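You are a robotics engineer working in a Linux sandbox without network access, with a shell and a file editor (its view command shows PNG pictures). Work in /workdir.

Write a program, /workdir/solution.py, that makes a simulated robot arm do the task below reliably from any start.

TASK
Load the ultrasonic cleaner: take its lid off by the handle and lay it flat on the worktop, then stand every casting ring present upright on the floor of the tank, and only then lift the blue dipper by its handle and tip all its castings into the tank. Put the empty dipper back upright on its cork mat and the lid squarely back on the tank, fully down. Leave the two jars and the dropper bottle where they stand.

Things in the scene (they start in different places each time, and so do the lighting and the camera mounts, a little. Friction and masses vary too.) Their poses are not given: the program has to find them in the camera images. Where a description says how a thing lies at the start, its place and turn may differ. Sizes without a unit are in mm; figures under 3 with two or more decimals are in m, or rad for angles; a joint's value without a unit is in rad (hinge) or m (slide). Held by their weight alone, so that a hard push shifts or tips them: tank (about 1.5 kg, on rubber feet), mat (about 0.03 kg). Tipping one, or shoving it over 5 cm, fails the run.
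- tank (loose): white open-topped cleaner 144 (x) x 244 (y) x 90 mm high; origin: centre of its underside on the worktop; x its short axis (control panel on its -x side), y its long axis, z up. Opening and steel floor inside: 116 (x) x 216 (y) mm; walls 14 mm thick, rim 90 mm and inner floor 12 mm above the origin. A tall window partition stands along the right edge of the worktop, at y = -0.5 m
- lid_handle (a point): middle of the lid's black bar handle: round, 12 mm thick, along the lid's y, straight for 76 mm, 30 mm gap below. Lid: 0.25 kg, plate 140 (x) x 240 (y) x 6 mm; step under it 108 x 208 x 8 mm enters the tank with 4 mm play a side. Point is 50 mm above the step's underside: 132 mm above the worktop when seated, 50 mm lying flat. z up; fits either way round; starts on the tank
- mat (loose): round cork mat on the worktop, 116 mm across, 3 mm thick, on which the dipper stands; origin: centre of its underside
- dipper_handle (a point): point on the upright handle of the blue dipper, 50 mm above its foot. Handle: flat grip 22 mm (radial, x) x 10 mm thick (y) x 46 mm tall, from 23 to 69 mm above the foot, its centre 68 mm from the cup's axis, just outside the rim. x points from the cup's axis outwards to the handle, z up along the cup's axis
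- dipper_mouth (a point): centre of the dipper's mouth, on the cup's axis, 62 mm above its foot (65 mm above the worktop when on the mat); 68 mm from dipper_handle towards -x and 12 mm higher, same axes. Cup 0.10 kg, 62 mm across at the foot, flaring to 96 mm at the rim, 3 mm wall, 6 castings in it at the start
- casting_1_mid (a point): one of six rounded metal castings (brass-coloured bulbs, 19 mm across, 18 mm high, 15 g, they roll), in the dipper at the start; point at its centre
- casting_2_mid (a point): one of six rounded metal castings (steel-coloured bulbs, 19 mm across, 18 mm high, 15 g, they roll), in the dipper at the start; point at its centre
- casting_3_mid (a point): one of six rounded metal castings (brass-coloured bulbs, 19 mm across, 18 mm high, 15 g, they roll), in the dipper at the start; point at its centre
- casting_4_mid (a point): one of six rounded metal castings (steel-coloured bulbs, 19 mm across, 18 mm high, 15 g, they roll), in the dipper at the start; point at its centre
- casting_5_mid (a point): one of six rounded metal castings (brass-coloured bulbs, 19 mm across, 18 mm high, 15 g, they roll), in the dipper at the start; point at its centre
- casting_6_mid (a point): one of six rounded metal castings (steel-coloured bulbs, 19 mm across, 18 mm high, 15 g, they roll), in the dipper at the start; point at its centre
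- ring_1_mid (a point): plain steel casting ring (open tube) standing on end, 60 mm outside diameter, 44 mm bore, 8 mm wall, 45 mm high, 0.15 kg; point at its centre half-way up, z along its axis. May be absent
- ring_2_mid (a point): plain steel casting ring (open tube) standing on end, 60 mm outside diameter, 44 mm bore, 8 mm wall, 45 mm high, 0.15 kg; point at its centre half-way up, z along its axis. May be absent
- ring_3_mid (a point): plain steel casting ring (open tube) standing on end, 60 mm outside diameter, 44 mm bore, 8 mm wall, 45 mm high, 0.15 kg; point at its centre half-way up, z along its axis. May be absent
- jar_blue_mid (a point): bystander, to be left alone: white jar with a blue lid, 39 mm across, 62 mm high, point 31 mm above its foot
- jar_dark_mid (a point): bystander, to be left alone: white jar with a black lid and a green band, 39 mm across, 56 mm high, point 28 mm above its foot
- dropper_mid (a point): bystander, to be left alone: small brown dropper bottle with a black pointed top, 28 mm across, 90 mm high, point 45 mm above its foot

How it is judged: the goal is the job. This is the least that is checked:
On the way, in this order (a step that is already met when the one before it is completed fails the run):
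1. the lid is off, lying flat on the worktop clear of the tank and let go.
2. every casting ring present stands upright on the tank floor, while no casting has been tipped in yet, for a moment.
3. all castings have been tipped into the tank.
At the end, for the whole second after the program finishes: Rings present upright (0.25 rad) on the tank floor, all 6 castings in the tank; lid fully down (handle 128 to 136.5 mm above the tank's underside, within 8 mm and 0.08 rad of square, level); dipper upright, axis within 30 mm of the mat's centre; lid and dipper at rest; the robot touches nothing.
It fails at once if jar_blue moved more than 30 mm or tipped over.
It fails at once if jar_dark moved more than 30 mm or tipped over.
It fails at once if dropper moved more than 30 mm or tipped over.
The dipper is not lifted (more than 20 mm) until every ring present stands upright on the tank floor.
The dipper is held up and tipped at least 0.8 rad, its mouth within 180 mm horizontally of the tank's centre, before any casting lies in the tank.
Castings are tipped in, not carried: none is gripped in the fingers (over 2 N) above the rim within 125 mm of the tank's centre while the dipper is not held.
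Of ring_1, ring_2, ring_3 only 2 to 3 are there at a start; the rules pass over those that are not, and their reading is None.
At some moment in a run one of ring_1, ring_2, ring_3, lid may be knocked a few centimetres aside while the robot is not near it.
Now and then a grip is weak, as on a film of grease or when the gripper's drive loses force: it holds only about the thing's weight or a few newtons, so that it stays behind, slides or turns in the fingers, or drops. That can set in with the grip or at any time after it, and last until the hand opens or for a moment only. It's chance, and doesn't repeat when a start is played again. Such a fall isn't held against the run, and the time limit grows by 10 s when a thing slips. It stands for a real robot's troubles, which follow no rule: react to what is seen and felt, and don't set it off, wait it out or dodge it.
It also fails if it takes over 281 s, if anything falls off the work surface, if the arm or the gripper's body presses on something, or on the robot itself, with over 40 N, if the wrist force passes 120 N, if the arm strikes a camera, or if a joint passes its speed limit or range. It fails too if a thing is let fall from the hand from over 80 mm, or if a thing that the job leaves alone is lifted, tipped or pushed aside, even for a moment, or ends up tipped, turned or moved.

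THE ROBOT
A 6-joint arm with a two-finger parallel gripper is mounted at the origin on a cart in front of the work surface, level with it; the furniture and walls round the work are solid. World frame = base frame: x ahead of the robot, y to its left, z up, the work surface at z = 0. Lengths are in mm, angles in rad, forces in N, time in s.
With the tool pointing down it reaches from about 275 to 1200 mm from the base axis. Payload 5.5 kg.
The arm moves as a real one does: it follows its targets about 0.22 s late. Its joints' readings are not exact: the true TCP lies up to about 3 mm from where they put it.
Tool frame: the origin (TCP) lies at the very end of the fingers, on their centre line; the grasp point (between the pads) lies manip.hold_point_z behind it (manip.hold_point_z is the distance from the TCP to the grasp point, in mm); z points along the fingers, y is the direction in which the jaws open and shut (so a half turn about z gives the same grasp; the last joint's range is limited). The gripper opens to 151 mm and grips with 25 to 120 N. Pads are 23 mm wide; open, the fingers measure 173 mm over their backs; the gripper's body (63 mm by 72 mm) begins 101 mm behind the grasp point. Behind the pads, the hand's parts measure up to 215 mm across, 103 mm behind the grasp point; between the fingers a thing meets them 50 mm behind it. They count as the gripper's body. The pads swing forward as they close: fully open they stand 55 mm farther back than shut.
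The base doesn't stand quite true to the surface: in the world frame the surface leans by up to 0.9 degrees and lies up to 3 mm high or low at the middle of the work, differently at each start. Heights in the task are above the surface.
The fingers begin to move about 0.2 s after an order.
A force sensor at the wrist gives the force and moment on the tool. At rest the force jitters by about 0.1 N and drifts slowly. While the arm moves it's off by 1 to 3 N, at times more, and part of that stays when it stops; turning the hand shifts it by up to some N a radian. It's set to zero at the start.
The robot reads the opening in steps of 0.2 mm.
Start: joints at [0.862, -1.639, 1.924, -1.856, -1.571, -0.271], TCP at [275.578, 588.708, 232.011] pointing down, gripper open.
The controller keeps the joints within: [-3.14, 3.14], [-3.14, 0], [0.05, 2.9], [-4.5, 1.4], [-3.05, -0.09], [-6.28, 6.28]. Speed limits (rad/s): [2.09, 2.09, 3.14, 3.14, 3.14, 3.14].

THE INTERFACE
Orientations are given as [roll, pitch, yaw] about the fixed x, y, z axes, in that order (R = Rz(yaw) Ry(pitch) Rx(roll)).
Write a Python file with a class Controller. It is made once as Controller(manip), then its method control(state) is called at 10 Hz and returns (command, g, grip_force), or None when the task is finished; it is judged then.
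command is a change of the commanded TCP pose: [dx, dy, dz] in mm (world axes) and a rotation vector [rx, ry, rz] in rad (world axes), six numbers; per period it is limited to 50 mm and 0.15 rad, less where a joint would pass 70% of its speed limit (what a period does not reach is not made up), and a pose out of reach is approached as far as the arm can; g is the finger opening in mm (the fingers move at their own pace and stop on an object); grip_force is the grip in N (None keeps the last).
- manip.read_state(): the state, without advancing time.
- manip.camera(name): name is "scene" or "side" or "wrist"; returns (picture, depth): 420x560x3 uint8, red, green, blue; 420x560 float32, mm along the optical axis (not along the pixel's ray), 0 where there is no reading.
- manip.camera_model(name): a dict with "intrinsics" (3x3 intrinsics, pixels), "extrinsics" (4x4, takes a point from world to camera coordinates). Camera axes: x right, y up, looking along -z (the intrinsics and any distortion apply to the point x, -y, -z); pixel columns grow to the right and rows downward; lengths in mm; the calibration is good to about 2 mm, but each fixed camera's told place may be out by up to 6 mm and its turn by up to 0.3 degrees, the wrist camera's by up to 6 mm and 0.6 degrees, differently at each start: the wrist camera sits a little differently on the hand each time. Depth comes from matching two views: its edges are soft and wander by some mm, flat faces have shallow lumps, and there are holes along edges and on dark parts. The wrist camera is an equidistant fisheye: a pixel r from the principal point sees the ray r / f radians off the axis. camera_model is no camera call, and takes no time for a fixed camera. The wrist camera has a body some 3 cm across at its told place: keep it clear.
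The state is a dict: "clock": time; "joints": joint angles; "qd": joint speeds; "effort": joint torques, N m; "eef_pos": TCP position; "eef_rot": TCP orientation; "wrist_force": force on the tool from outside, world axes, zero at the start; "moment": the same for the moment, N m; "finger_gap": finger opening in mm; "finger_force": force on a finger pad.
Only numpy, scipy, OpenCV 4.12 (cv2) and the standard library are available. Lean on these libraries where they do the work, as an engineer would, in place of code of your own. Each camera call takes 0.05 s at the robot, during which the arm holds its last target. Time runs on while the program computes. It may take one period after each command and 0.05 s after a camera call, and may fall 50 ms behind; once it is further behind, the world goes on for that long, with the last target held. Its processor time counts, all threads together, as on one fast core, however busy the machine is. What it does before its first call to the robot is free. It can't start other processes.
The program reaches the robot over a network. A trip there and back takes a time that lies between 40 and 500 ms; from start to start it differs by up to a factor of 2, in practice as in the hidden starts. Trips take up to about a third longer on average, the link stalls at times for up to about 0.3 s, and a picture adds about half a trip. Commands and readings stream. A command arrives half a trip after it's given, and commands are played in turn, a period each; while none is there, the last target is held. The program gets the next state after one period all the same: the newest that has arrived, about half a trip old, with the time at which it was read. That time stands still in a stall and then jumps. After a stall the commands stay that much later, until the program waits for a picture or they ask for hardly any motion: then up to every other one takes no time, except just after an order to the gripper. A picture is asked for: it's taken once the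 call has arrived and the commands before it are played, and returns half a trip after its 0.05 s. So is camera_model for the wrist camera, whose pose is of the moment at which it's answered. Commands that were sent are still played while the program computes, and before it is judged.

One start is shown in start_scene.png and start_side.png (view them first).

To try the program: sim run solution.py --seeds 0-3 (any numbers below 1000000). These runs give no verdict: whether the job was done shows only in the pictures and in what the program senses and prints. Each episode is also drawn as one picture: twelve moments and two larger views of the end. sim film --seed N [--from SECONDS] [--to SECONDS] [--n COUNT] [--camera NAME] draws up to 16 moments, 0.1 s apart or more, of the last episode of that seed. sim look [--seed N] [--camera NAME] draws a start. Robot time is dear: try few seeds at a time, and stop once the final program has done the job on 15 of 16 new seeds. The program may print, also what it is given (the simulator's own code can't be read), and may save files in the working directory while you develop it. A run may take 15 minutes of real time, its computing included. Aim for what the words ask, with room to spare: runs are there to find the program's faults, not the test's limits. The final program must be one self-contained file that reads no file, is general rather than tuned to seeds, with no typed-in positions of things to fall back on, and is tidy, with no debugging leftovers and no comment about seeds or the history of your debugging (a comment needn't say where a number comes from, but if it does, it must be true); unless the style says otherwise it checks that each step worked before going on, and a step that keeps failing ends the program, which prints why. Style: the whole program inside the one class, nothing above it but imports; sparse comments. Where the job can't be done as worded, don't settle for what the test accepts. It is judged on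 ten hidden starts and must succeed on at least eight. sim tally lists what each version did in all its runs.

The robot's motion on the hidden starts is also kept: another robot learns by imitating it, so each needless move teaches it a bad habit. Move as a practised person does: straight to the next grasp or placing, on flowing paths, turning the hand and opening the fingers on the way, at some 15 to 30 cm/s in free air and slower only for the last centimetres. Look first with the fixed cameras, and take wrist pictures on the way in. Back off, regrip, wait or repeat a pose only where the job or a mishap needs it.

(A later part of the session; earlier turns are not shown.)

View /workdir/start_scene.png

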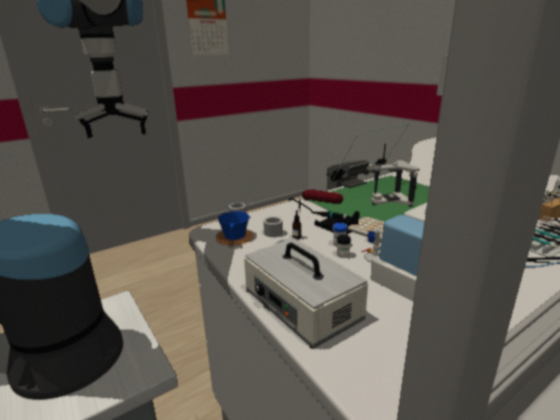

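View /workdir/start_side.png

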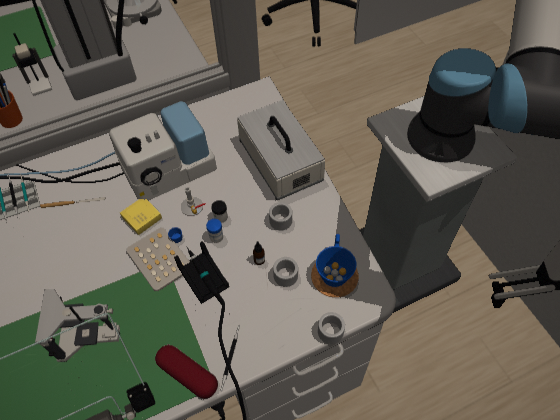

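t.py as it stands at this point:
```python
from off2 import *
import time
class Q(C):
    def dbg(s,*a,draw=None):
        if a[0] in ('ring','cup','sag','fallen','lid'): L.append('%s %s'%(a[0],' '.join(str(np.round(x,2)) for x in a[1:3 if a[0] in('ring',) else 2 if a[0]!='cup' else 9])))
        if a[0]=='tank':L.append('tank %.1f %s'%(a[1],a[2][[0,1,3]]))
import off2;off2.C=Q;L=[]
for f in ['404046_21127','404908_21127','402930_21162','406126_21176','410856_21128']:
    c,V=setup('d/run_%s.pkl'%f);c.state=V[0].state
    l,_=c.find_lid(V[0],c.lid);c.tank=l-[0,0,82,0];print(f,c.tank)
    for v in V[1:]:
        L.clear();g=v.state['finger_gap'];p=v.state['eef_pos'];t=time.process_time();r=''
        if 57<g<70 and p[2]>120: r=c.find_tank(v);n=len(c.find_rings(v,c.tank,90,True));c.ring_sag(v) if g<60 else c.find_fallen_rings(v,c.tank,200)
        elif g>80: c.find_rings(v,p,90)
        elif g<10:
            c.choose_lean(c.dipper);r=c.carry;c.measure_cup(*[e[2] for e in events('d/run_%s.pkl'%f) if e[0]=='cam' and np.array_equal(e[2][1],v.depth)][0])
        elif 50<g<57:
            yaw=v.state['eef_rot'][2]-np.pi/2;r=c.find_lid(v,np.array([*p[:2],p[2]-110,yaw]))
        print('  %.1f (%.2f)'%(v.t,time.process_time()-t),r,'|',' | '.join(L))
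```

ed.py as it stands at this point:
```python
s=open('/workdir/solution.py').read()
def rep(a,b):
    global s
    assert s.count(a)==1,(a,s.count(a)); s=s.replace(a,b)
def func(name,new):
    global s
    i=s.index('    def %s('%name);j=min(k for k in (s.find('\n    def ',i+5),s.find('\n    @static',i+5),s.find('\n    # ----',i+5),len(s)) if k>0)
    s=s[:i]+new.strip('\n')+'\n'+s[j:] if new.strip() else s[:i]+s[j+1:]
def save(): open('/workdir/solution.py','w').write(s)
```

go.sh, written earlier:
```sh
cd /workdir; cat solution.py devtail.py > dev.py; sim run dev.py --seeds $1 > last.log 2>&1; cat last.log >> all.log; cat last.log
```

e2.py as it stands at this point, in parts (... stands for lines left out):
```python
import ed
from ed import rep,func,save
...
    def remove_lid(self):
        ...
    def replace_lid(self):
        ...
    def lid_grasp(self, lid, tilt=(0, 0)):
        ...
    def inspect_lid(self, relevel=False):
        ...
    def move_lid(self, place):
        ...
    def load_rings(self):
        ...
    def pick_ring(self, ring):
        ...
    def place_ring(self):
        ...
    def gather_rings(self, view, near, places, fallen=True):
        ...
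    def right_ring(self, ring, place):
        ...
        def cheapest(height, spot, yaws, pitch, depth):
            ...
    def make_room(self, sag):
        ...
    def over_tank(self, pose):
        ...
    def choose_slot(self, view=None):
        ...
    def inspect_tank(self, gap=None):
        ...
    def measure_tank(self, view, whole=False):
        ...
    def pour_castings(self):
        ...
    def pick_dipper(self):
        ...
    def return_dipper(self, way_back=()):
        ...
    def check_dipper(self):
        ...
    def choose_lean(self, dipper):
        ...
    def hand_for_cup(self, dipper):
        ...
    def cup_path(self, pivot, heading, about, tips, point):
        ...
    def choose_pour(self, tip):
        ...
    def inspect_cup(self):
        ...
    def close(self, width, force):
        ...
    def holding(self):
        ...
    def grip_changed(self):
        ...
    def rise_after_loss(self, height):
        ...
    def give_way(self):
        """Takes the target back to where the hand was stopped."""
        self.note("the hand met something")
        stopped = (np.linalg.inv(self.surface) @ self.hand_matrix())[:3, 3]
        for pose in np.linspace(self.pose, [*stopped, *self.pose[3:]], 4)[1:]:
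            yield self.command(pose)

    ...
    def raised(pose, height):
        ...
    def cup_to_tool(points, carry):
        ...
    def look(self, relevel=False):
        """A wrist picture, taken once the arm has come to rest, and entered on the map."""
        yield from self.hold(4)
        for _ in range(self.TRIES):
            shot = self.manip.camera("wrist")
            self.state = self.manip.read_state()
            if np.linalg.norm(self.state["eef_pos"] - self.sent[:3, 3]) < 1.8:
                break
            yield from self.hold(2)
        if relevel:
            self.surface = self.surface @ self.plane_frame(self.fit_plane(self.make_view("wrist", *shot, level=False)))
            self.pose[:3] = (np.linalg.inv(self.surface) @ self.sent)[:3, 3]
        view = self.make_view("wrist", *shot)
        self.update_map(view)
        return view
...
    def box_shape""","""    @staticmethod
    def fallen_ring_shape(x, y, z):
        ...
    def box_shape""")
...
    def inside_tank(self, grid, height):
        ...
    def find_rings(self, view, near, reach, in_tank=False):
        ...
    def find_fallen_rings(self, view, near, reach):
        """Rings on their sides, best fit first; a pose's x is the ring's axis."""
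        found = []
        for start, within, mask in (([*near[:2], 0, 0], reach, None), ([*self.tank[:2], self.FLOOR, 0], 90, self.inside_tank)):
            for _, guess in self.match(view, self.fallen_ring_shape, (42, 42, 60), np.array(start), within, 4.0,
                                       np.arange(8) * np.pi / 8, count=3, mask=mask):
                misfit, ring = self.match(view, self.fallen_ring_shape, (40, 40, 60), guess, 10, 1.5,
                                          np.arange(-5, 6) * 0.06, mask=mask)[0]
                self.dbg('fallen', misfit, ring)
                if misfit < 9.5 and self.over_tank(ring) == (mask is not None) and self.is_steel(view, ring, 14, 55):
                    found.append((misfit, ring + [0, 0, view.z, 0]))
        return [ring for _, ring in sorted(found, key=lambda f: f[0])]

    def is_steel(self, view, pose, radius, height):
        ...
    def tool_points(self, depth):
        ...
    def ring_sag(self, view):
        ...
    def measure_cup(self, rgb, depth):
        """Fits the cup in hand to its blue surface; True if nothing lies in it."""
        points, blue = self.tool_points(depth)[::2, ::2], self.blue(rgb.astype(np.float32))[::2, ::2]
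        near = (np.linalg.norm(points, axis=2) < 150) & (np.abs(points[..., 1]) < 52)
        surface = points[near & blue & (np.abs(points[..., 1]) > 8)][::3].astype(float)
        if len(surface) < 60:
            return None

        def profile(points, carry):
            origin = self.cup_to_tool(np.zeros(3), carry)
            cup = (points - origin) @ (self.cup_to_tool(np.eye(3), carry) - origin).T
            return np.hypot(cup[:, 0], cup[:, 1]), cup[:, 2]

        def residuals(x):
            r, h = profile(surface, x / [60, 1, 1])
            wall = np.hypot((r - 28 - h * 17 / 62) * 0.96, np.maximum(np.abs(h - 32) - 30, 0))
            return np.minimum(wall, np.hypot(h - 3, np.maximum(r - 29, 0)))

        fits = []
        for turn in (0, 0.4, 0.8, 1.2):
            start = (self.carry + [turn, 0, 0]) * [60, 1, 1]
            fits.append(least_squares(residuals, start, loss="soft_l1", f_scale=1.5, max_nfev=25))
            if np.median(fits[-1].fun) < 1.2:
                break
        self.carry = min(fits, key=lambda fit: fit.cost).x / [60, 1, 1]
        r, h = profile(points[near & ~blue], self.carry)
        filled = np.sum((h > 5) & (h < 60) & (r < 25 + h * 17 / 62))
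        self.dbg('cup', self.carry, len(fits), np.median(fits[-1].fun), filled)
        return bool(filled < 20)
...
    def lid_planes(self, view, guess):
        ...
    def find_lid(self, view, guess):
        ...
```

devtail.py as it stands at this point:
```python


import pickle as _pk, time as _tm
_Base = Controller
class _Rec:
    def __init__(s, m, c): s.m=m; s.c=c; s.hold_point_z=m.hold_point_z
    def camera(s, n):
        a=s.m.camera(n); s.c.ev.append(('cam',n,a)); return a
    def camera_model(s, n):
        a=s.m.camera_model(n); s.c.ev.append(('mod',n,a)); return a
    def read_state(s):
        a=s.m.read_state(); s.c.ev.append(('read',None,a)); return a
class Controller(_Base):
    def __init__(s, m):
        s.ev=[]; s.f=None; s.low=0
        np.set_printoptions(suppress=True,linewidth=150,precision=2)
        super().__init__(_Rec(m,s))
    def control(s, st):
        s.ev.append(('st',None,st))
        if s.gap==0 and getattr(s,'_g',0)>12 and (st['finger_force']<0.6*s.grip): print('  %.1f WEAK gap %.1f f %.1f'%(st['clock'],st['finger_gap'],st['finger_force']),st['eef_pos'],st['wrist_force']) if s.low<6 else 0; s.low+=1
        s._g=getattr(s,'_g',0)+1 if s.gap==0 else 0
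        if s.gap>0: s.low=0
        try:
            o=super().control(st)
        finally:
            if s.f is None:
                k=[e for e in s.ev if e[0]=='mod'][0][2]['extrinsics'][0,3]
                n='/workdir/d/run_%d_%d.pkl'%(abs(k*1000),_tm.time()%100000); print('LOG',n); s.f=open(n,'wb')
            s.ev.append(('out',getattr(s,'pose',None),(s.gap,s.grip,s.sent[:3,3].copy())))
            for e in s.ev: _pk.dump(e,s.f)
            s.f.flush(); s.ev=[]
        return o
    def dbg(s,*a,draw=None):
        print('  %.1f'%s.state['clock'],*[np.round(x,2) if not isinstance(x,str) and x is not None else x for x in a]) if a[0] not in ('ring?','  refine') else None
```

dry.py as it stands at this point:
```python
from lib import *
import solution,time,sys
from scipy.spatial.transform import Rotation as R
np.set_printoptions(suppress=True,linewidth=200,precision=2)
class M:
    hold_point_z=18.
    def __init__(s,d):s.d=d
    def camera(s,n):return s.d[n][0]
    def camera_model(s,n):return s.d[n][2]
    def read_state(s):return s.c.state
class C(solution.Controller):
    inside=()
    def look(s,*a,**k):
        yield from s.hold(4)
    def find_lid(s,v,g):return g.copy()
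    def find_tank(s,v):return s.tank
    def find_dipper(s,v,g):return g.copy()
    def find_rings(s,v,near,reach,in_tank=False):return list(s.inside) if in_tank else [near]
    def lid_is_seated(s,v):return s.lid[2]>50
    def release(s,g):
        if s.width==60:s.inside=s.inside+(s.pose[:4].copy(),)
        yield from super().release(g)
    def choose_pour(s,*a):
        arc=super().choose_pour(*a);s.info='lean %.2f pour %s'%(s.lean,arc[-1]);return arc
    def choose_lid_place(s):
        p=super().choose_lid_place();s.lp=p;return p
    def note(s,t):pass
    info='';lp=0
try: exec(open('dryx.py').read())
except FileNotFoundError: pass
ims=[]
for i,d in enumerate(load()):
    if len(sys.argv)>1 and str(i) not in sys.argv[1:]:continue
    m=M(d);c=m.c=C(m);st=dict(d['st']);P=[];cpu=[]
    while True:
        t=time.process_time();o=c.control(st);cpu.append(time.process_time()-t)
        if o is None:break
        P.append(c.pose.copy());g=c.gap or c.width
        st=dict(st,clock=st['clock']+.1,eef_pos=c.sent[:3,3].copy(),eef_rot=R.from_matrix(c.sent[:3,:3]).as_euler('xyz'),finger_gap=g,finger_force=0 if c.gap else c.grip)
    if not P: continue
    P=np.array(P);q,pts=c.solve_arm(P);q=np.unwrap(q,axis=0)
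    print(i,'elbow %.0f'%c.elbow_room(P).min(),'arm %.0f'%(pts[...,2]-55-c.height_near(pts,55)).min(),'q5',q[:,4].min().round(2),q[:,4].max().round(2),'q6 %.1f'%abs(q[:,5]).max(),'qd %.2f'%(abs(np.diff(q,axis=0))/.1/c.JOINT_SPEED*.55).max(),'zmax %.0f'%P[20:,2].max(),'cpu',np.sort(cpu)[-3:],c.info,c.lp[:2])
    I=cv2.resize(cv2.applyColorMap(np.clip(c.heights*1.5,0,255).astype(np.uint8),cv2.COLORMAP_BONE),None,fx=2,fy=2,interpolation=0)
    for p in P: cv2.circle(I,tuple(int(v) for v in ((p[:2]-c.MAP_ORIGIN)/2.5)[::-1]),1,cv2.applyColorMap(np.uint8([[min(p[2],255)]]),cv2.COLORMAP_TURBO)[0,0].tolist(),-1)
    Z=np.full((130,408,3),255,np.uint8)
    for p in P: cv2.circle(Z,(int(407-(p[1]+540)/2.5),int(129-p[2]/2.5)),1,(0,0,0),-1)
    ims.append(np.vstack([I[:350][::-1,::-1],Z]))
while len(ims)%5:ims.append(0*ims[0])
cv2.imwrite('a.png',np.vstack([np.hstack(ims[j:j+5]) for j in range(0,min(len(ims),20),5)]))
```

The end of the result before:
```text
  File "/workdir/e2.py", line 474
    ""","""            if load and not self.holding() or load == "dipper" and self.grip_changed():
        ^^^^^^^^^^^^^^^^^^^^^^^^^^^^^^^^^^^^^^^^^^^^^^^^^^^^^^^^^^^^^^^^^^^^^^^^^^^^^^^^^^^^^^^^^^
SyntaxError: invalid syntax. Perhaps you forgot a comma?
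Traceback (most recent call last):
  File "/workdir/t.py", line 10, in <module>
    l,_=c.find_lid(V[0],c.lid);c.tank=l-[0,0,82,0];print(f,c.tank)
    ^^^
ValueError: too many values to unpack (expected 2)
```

```bash
cd /workdir; python3 - <<'E'
s=open('e2.py').read()
s=s.replace('"""Takes the target back to where the hand was stopped."""','\\"\\"\\"Takes the target back to where the hand was stopped.\\"\\"\\"')
open('e2.py','w').write(s)
E
export OMP_NUM_THREADS=1 OPENBLAS_NUM_THREADS=1; python3 e2.py && python3 t.py
```

```text
404046_21127 [440.83 -63.74   3.02  -0.06]
  13.2 (0.03)  | ring 7.25 4.47 | ring 11.92 5.36
  17.0 (0.26) [440.07 -63.84   2.7   -0.06] | tank 2.7 [439.33 -63.74  -0.06] | sag 3.92
  21.0 (0.02)  | ring 5.55 4.34
  25.1 (0.27) [439.87 -65.82   2.87  -0.06] | tank 2.7 [439.33 -63.74  -0.07] | ring 9.35 5.41 | sag 0.86
  29.9 (0.03)  | ring 6.45 5.06 | ring 15.59 14.29
  35.1 (0.28) [440.9  -65.68   2.8   -0.05] | tank 2.3 [440.83 -65.74  -0.06] | ring 6.53 5.42 | ring 10.52 6.24 | sag 0.23
  38.3 (0.87) [438.82 -63.61   3.25  -0.07] | tank 2.4 [440.83 -62.24  -0.06] | ring 8.02 6.36 | ring 8.51 5.77 | ring 10.2 5.74 | fallen 11.89 | fallen 9.34 | fallen 24.84 | fallen 12.36 | fallen 10.7 | fallen 8.81
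  41.1 (0.00)  | 
  48.1 (0.04) [  0.33 -63.17  32.97] | cup [  0.32 -63.68  32.  ] 1 0.53 0
  56.2 (0.24) (array([ 499.16, -348.12,    2.58,   -1.63]), array([0., 0.])) | lid 2.64
  56.5 (0.23) (array([ 499.13, -346.23,    2.78,   -1.63]), array([0., 0.])) | lid 2.56
  62.9 (0.23) (array([442.22, -63.15,  85.31,  -0.06]), array([0., 0.])) | lid 3.97
404908_21127 [463.55 -79.57   2.77  -0.03]
  13.6 (0.02)  | ring 6.32 4.59 | ring 14.62 15.59
  18.3 (0.26) [461.51 -79.63   2.65  -0.04] | tank 3.0 [462.05 -79.57  -0.04] | ring 16.76 16.69 | sag 0.93
  22.4 (0.03)  | ring 6.34 4.66 | ring 14.81 15.4
  26.9 (0.26) [462.49 -82.7    2.57  -0.06] | tank 3.1 [462.05 -81.07  -0.05] | ring 9.7 5.81 | sag 0.81
  31.9 (0.02)  | ring 7.81 5.27
  37.2 (0.28) [465.2  -81.14   2.23  -0.03] | tank 2.7 [463.55 -81.07  -0.04] | ring 6.29 5.84 | ring 10.76 5.94 | sag 0.36
  40.6 (0.92) [465.55 -77.09   2.67  -0.04] | tank 2.6 [465.05 -78.07  -0.04] | ring 6.49 6.31 | ring 8.27 5.65 | ring 8.84 5.95 | fallen 8.29 | fallen 24.75 | fallen 23.87 | fallen 15.08 | fallen 10.46 | fallen 12.3
  43.7 (0.00)  | 
  50.5 (0.05) [  0.13 -66.67  32.15] | cup [  0.1  -68.19  31.51] 1 0.53 0
  58.2 (0.24) (array([ 433.72, -279.61,    2.13,   -1.69]), array([0., 0.])) | lid 4.27
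  64.9 (0.56) (array([466.34, -77.36,  89.89,  -3.16]), array([0.06, 0.  ])) | lid 6.96 | lid 3.8
  69.8 (0.56) (array([464.16, -77.11,  89.6 ,  -3.16]), array([0.06, 0.  ])) | lid 6.77 | lid 3.92
  74.4 (0.55) (array([464.11, -76.78,  89.66,  -3.17]), array([0.06, 0.  ])) | lid 6.82 | lid 3.75
  79.3 (0.55) (array([464.07, -76.9 ,  89.76,  -3.16]), array([0.06, 0.  ])) | lid 6.92 | lid 3.83
402930_21162 [428.42 -86.61   1.89  -0.04]
  13.0 (0.03)  | ring 5.95 5.17 | ring 9.3 5.02
  17.9 (0.25) [427.36 -87.04   1.19  -0.06] | tank 2.8 [426.92 -88.11  -0.04] | sag 0.68
  21.9 (0.02)  | ring 6.0 5.45
  25.9 (0.27) [425.11 -88.84   1.53  -0.07] | tank 3.1 [426.92 -89.11  -0.05] | ring 9.94 7.9 | sag 0.82
  30.5 (0.02)  | ring 6.36 4.92
  35.4 (0.28) [428.54 -90.39   1.52  -0.04] | tank 2.5 [428.42 -89.11  -0.04] | ring 7.23 6.08 | ring 11.45 7.36 | sag 1.18
  38.8 (0.86) [429.05 -88.19   1.87  -0.04] | tank 2.5 [428.42 -86.61  -0.04] | ring 6.75 6.04 | ring 8.68 5.26 | ring 8.78 5.26 | fallen 11.07 | fallen 25.26 | fallen 10.34 | fallen 10.82 | fallen 11.51 | fallen 8.53
  41.7 (0.00)  | 
  48.7 (0.04) [  0.41 -61.83  33.49] | cup [  0.37 -62.6   31.64] 1 0.52 0
  56.8 (0.24) (array([ 485.96, -318.05,    1.04,   -1.61]), array([0., 0.])) | lid 3.79
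  62.2 (1.18) None | lid 11.11 | lid 24.7 | lid 12.78 | lid 23.51
406126_21176 [422.94   6.04   2.39  -0.08]
  12.7 (0.02)  | ring 5.11 5.27
  16.9 (0.27) [421.62   4.89   1.84  -0.08] | tank 2.6 [421.44   4.54  -0.08] | ring 16.15 16.51 | sag 0.57
  21.0 (0.02)  | ring 5.99 5.1
  25.5 (0.28) [421.25   2.5    2.13  -0.09] | tank 2.9 [421.44   3.54  -0.09] | ring 10.05 5.11 | sag 0.46
  30.0 (0.02)  | ring 6.74 5.05
  34.9 (0.29) [423.23   2.3    2.18  -0.07] | tank 2.4 [422.94   2.04  -0.08] | ring 9.96 7.01 | ring 11.42 7.38 | sag 0.04
  38.1 (1.00) [422.16   3.78   2.58  -0.06] | tank 2.2 [422.94   4.54  -0.08] | ring 9.26 5.5 | ring 11.1 8.09 | ring 11.7 6.09 | fallen 9.79 | fallen 25.07 | fallen 8.67 | fallen 13.3 | fallen 11.62 | fallen 9.45
  40.9 (0.00)  | 
  48.0 (0.03) [  0.41 -61.83  33.49] | cup [  0.38 -62.85  32.24] 1 0.53 0
  56.1 (0.25) (array([ 432.62, -279.18,    2.4 ,   -0.07]), array([0., 0.])) | lid 4.05
  62.0 (0.26) (array([423.22,   5.25,  85.29,  -0.07]), array([0., 0.])) | lid 3.85
410856_21128 [457.79 -56.13   2.68  -0.11]
  13.1 (0.03)  | ring 5.78 4.72
  17.0 (0.32) [456.56 -55.93   1.94  -0.11] | tank 3.0 [454.79 -56.13  -0.12] | ring 16.23 16.74 | sag 1.72
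  21.3 (0.02)  | ring 5.01 4.98
  26.0 (0.27) [457.91 -59.91   2.18  -0.11] | tank 2.9 [457.79 -60.13  -0.11] | ring 10.59 7.25 | sag 1.73
```

```bash
cd /workdir; python3 - <<'E'
from ed import *
rep("""        yield from self.hold(4)
        for _ in range(self.TRIES):
            shot = self.manip.camera("wrist")
            self.state = self.manip.read_state()
            if np.linalg.norm(self.state["eef_pos"] - self.sent[:3, 3]) < 1.8:
                break
            yield from self.hold(2)
""","""        for waited in range(20):
            if waited > 2 and np.abs(self.hand_matrix() - self.sent)[:3].max(0) @ [150, 0, 150, 1] < 3.5:
                break
            yield self.command(self.pose)
        shot = self.manip.camera("wrist")
        self.state = self.manip.read_state()
        self.sent = self.hand_matrix() if waited == 19 else self.sent
""")
rep("""        self.carry = min(fits, key=lambda fit: fit.cost).x / [60, 1, 1]
        r, h = profile(points[near & ~blue], self.carry)
""","""        carry = min(fits, key=lambda fit: fit.cost).x / [60, 1, 1]
        if (np.abs(carry - self.carry) > [0.07, 4, 4]).any():
            self.carry = carry
        r, h = profile(points[near & ~blue], carry)
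""")
rep("self.dbg('cup', self.carry,","self.dbg('cup', carry, self.carry,")
rep("""                self.dbg('fallen', misfit, ring)
                if misfit < 9.5 and self.over_tank(ring) == (mask is not None) and self.is_steel(view, ring, 14, 55):
""","""                standing = self.match(view, self.ring_shape, (33, 33, 45), ring, 30, 3.0, mask=mask)[0][0]
                self.dbg('fallen', misfit, ring, standing)
                if (misfit < min(9.5, standing - 3) and self.over_tank(ring) == (mask is not None)
                        and self.is_steel(view, ring, 14, 55)):
""")
rep("""        return self.refine(view, tank * [1, 1, 0, 1], *self.along(self.rectangle(58, 108, self.RIM), 24))""",
"""        edges = np.vstack([self.rectangle(58, 108, self.RIM - 1), self.rectangle(72, 122, self.RIM - 1)])
        return self.refine(view, tank * [1, 1, 0, 1], *self.along(edges, 20), spread=0.4)""")
rep("def refine(self, view, pose, points, tangents):","def refine(self, view, pose, points, tangents, spread=2.0):")
rep("np.zeros(3), [2, 2, 2], (3, 1.5)","np.zeros(3), spread, (3, 1.5)")
save()
s=open('devtail.py').read()
s=s.replace("k=[e for e in s.ev","s.key=k=[e for e in s.ev").replace("        return o\n","        return s.inject(o,st)\n")
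s=s.replace("        s.ev.append(('st',None,st))\n","        s.ev.append(('st',None,st))\n")
s+='''
    mode=None; cur=None; n=0; left=0; og=0; cnt=None
    def modes(s):
        if s.mode is None:
            import json
            s.mode=json.load(open('/workdir/modes.json')).get('%.1f'%abs(s.key),[]); s.cnt={}
            if s.mode: print('INJECT',s.mode)
        return s.mode
    def close(s,w,f):
        ok=yield from super().close(w,f)
        s.modes(); s.cnt[w]=s.cnt.get(w,0)+1; s.cur=(w,s.cnt[w]); s.p0=s.pose.copy()
        for m in s.mode:
            if ok and m[0]=='tumble' and (60,m[1])==s.cur:
                yield from s.follow(s.blend([s.pose,s.pose+[0,0,30,0,-0.2],s.pose+[0,0,28,0,-1.0]]))
                yield from s.hold(3); s.left,s.og=6,75; yield from s.hold(12)
                yield from s.follow(s.blend([s.pose,s.pose+[0,0,70,0,0],s.pose+[0,0,90,0,1.0]]))
        return ok
    def release(s,g):
        for m in s.modes():
            if m[0]=='shove' and (60,m[1])==s.cur:
                yield from s.follow(s.blend([s.pose,s.pose+[0,m[2],0,0,0]]),land=True); yield from s.hold(2)
            if m[0]=='topple' and (60,m[1])==s.cur:
                p=s.pose.copy()
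                yield from s.follow(s.blend([p,p+[0,0,40,0,0],p+[0,0,42,0,m[2]]]));yield from s.hold(3); s.gap=68; yield from s.hold(8)
                yield from s.follow(s.blend([s.pose,s.pose+[0,0,60,0,0],p+[0,0,110,0,0]]))
        s.cur=None
        yield from super().release(g)
    def inject(s,o,st):
        if o is None: return o
        for m in s.modes():
            if m[0]=='drop' and tuple(m[1:3])==s.cur and len(m)==7 and (np.linalg.norm(s.pose[:2]-s.p0[:2])>m[3] if m[3]>0 else s.pose[2]-s.p0[2]>-m[3]):
                s.left,s.og=m[4],m[5]; m.append(0); print('  INJECT drop at',s.pose)
        if s.left>0:
            s.left-=1; return o[0],s.og,o[2]
        return o
'''
open('devtail.py','w').write(s)
import json,lib
K=['%.1f'%abs(k) for k in lib.K0]
E
cat > modes.py <<'E'
import json,lib,sys
D=lib.load();K=['%.1f'%abs(d['scene'][2]['extrinsics'][0,3]) for d in D]
json.dump({K[k]:v for k,v in eval(sys.argv[1]).items()},open('modes.json','w'))
E
cat > dryx.py <<'E'
def _ic(s):
    yield from s.hold(3)
    s.felt=s.state;return True
def _mt(s,v,whole=False): s.inside=list(s.placed)
def _rel(s,g):
    if s.width==60:s.placed=s.placed+(s.pose[:4].copy(),)
    yield from solution.Controller.release(s,g)
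def _cp(s,*a):
    arc=solution.Controller.choose_pour(s,*a);s.info='lean %.2f pour %s'%(s.carry[0],arc[-1]);return arc
def _gr(s,*a,**k): yield from ()
_sr=solution.Controller.spot_rings
C.placed=();C.inspect_cup=_ic;C.measure_tank=_mt;C.release=_rel;C.choose_pour=_cp;C.gather_rings=_gr
C.find_lid=lambda s,v,g:(g.copy(),np.zeros(2));C.ring_sag=lambda s,v:0
C.spot_rings=lambda s,v:[] if s.placed else _sr(s,v)
E
export OMP_NUM_THREADS=1 OPENBLAS_NUM_THREADS=1; python3 dry.py | paste - - | cut -c1-200 | awk '$7<0 || !/Done/'
python3 modes.py "{0:[['drop',12,1,45,4,25,0],['tumble',2]], 3:[['shove',2,-35],['drop',10,1,-10,1,13,0]], 4:[['topple',1,-0.9]], 8:[['drop',10,1,60,1,12,0]]}"; sh go.sh 0,3,4,8
```

```text
seed 0: stopped at 0.77 s: the program stopped with an error, or used up its computing time (0.77 s)
  peaks (forces smoothed over 0.04 s; joint_speed as a share of its limit): {'wrist_N': 0.03, 'joint_speed': 0.0}
  printed:
    Traceback (most recent call last):
      File "/workdir/dev.py", line 1342, in control
        o=super().control(st)
      File "/workdir/dev.py", line 70, in control
        return next(self.steps, None)
      File "/workdir/dev.py", line 79, in job
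        yield from self.remove_lid()
      File "/workdir/dev.py", line 121, in remove_lid
        yield from self.inspect_lid(relevel=True)
      File "/workdir/dev.py", line 165, in inspect_lid
        yield from self.travel(hover, gap=56, first=self.rise_after_loss(hover[2] - 15))
      File "/workdir/dev.py", line 624, in travel
        leave, arrive = self.unlean(self.raised(start, lift[0])), self.unlean(self.raised(goal, lift[2]))
                        ^^^^^^^^^^^
    AttributeError: 'Controller' object has no attribute 'unlean'
      0.0 tank 8.02 [503.38 -94.06   0.    -0.15]
      0.0 dipper 8.52 [529.33 222.58   3.     2.51]
    LOG /workdir/d/run_397403_21766.pkl
seed 3: stopped at 0.79 s: the program stopped with an error, or used up its computing time (0.79 s)
  peaks (forces smoothed over 0.04 s; joint_speed as a share of its limit): {'wrist_N': 0.03, 'joint_speed': 0.0}
  printed:
    Traceback (most recent call last):
      File "/workdir/dev.py", line 1342, in control
        o=super().control(st)
      File "/workdir/dev.py", line 70, in control
        return next(self.steps, None)
      File "/workdir/dev.py", line 79, in job
        yield from self.remove_lid()
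      File "/workdir/dev.py", line 121, in remove_lid
        yield from self.inspect_lid(relevel=True)
      File "/workdir/dev.py", line 165, in inspect_lid
        yield from self.travel(hover, gap=56, first=self.rise_after_loss(hover[2] - 15))
      File "/workdir/dev.py", line 624, in travel
        leave, arrive = self.unlean(self.raised(start, lift[0])), self.unlean(self.raised(goal, lift[2]))
                        ^^^^^^^^^^^
    AttributeError: 'Controller' object has no attribute 'unlean'
      0.0 tank 6.83 [466.17 -78.59   0.    -0.02]
      0.0 dipper 8.93 [455.43 210.75   3.     3.14]
    LOG /workdir/d/run_404908_21763.pkl
seed 4: stopped at 0.62 s: the program stopped with an error, or used up its computing time (0.62 s)
  peaks (forces smoothed over 0.04 s; joint_speed as a share of its limit): {'wrist_N': 0.03, 'joint_speed': 0.0}
  printed:
    Traceback (most recent call last):
      File "/workdir/dev.py", line 1342, in control
        o=super().control(st)
      File "/workdir/dev.py", line 70, in control
        return next(self.steps, None)
      File "/workdir/dev.py", line 79, in job
        yield from self.remove_lid()
      File "/workdir/dev.py", line 121, in remove_lid
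        yield from self.inspect_lid(relevel=True)
      File "/workdir/dev.py", line 165, in inspect_lid
        yield from self.travel(hover, gap=56, first=self.rise_after_loss(hover[2] - 15))
      File "/workdir/dev.py", line 624, in travel
        leave, arrive = self.unlean(self.raised(start, lift[0])), self.unlean(self.raised(goal, lift[2]))
                        ^^^^^^^^^^^
    AttributeError: 'Controller' object has no attribute 'unlean'
      0.0 tank 7.47 [455.43 -61.26   0.    -0.09]
      0.0 dipper 9.59 [475.41 270.17   3.     3.14]
    LOG /workdir/d/run_410856_21763.pkl
seed 8: stopped at 0.52 s: the program stopped with an error, or used up its computing time (0.52 s)
  peaks (forces smoothed over 0.04 s; joint_speed as a share of its limit): {'wrist_N': 0.04, 'joint_speed': 0.0}
  printed:
    Traceback (most recent call last):
      File "/workdir/dev.py", line 1342, in control
        o=super().control(st)
      File "/workdir/dev.py", line 70, in control
        return next(self.steps, None)
      File "/workdir/dev.py", line 79, in job
        yield from self.remove_lid()
      File "/workdir/dev.py", line 121, in remove_lid
        yield from self.inspect_lid(relevel=True)
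      File "/workdir/dev.py", line 165, in inspect_lid
        yield from self.travel(hover, gap=56, first=self.rise_after_loss(hover[2] - 15))
      File "/workdir/dev.py", line 624, in travel
        leave, arrive = self.unlean(self.raised(start, lift[0])), self.unlean(self.raised(goal, lift[2]))
                        ^^^^^^^^^^^
    AttributeError: 'Controller' object has no attribute 'unlean'
      0.0 tank 7.44 [ 466.04 -109.24    0.      0.06]
      0.0 dipper 6.97 [439.87 296.63   3.     3.14]
    LOG /workdir/d/run_412923_21763.pkl
4 run
Traceback (most recent call last):
  File "/workdir/dry.py", line 36, in <module>
    t=time.process_time();o=c.control(st);cpu.append(time.process_time()-t)
                            ~~~~~~~~~^^^^
  File "/workdir/solution.py", line 70, in control
    return next(self.steps, None)
  File "/workdir/solution.py", line 79, in job
    yield from self.remove_lid()
  File "/workdir/solution.py", line 121, in remove_lid
    yield from self.inspect_lid(relevel=True)
  File "/workdir/solution.py", line 165, in inspect_lid
    yield from self.travel(hover, gap=56, first=self.rise_after_loss(hover[2] - 15))
  File "/workdir/solution.py", line 624, in travel
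    leave, arrive = self.unlean(self.raised(start, lift[0])), self.unlean(self.raised(goal, lift[2]))
                    ^^^^^^^^^^^
AttributeError: 'C' object has no attribute 'unlean'
```

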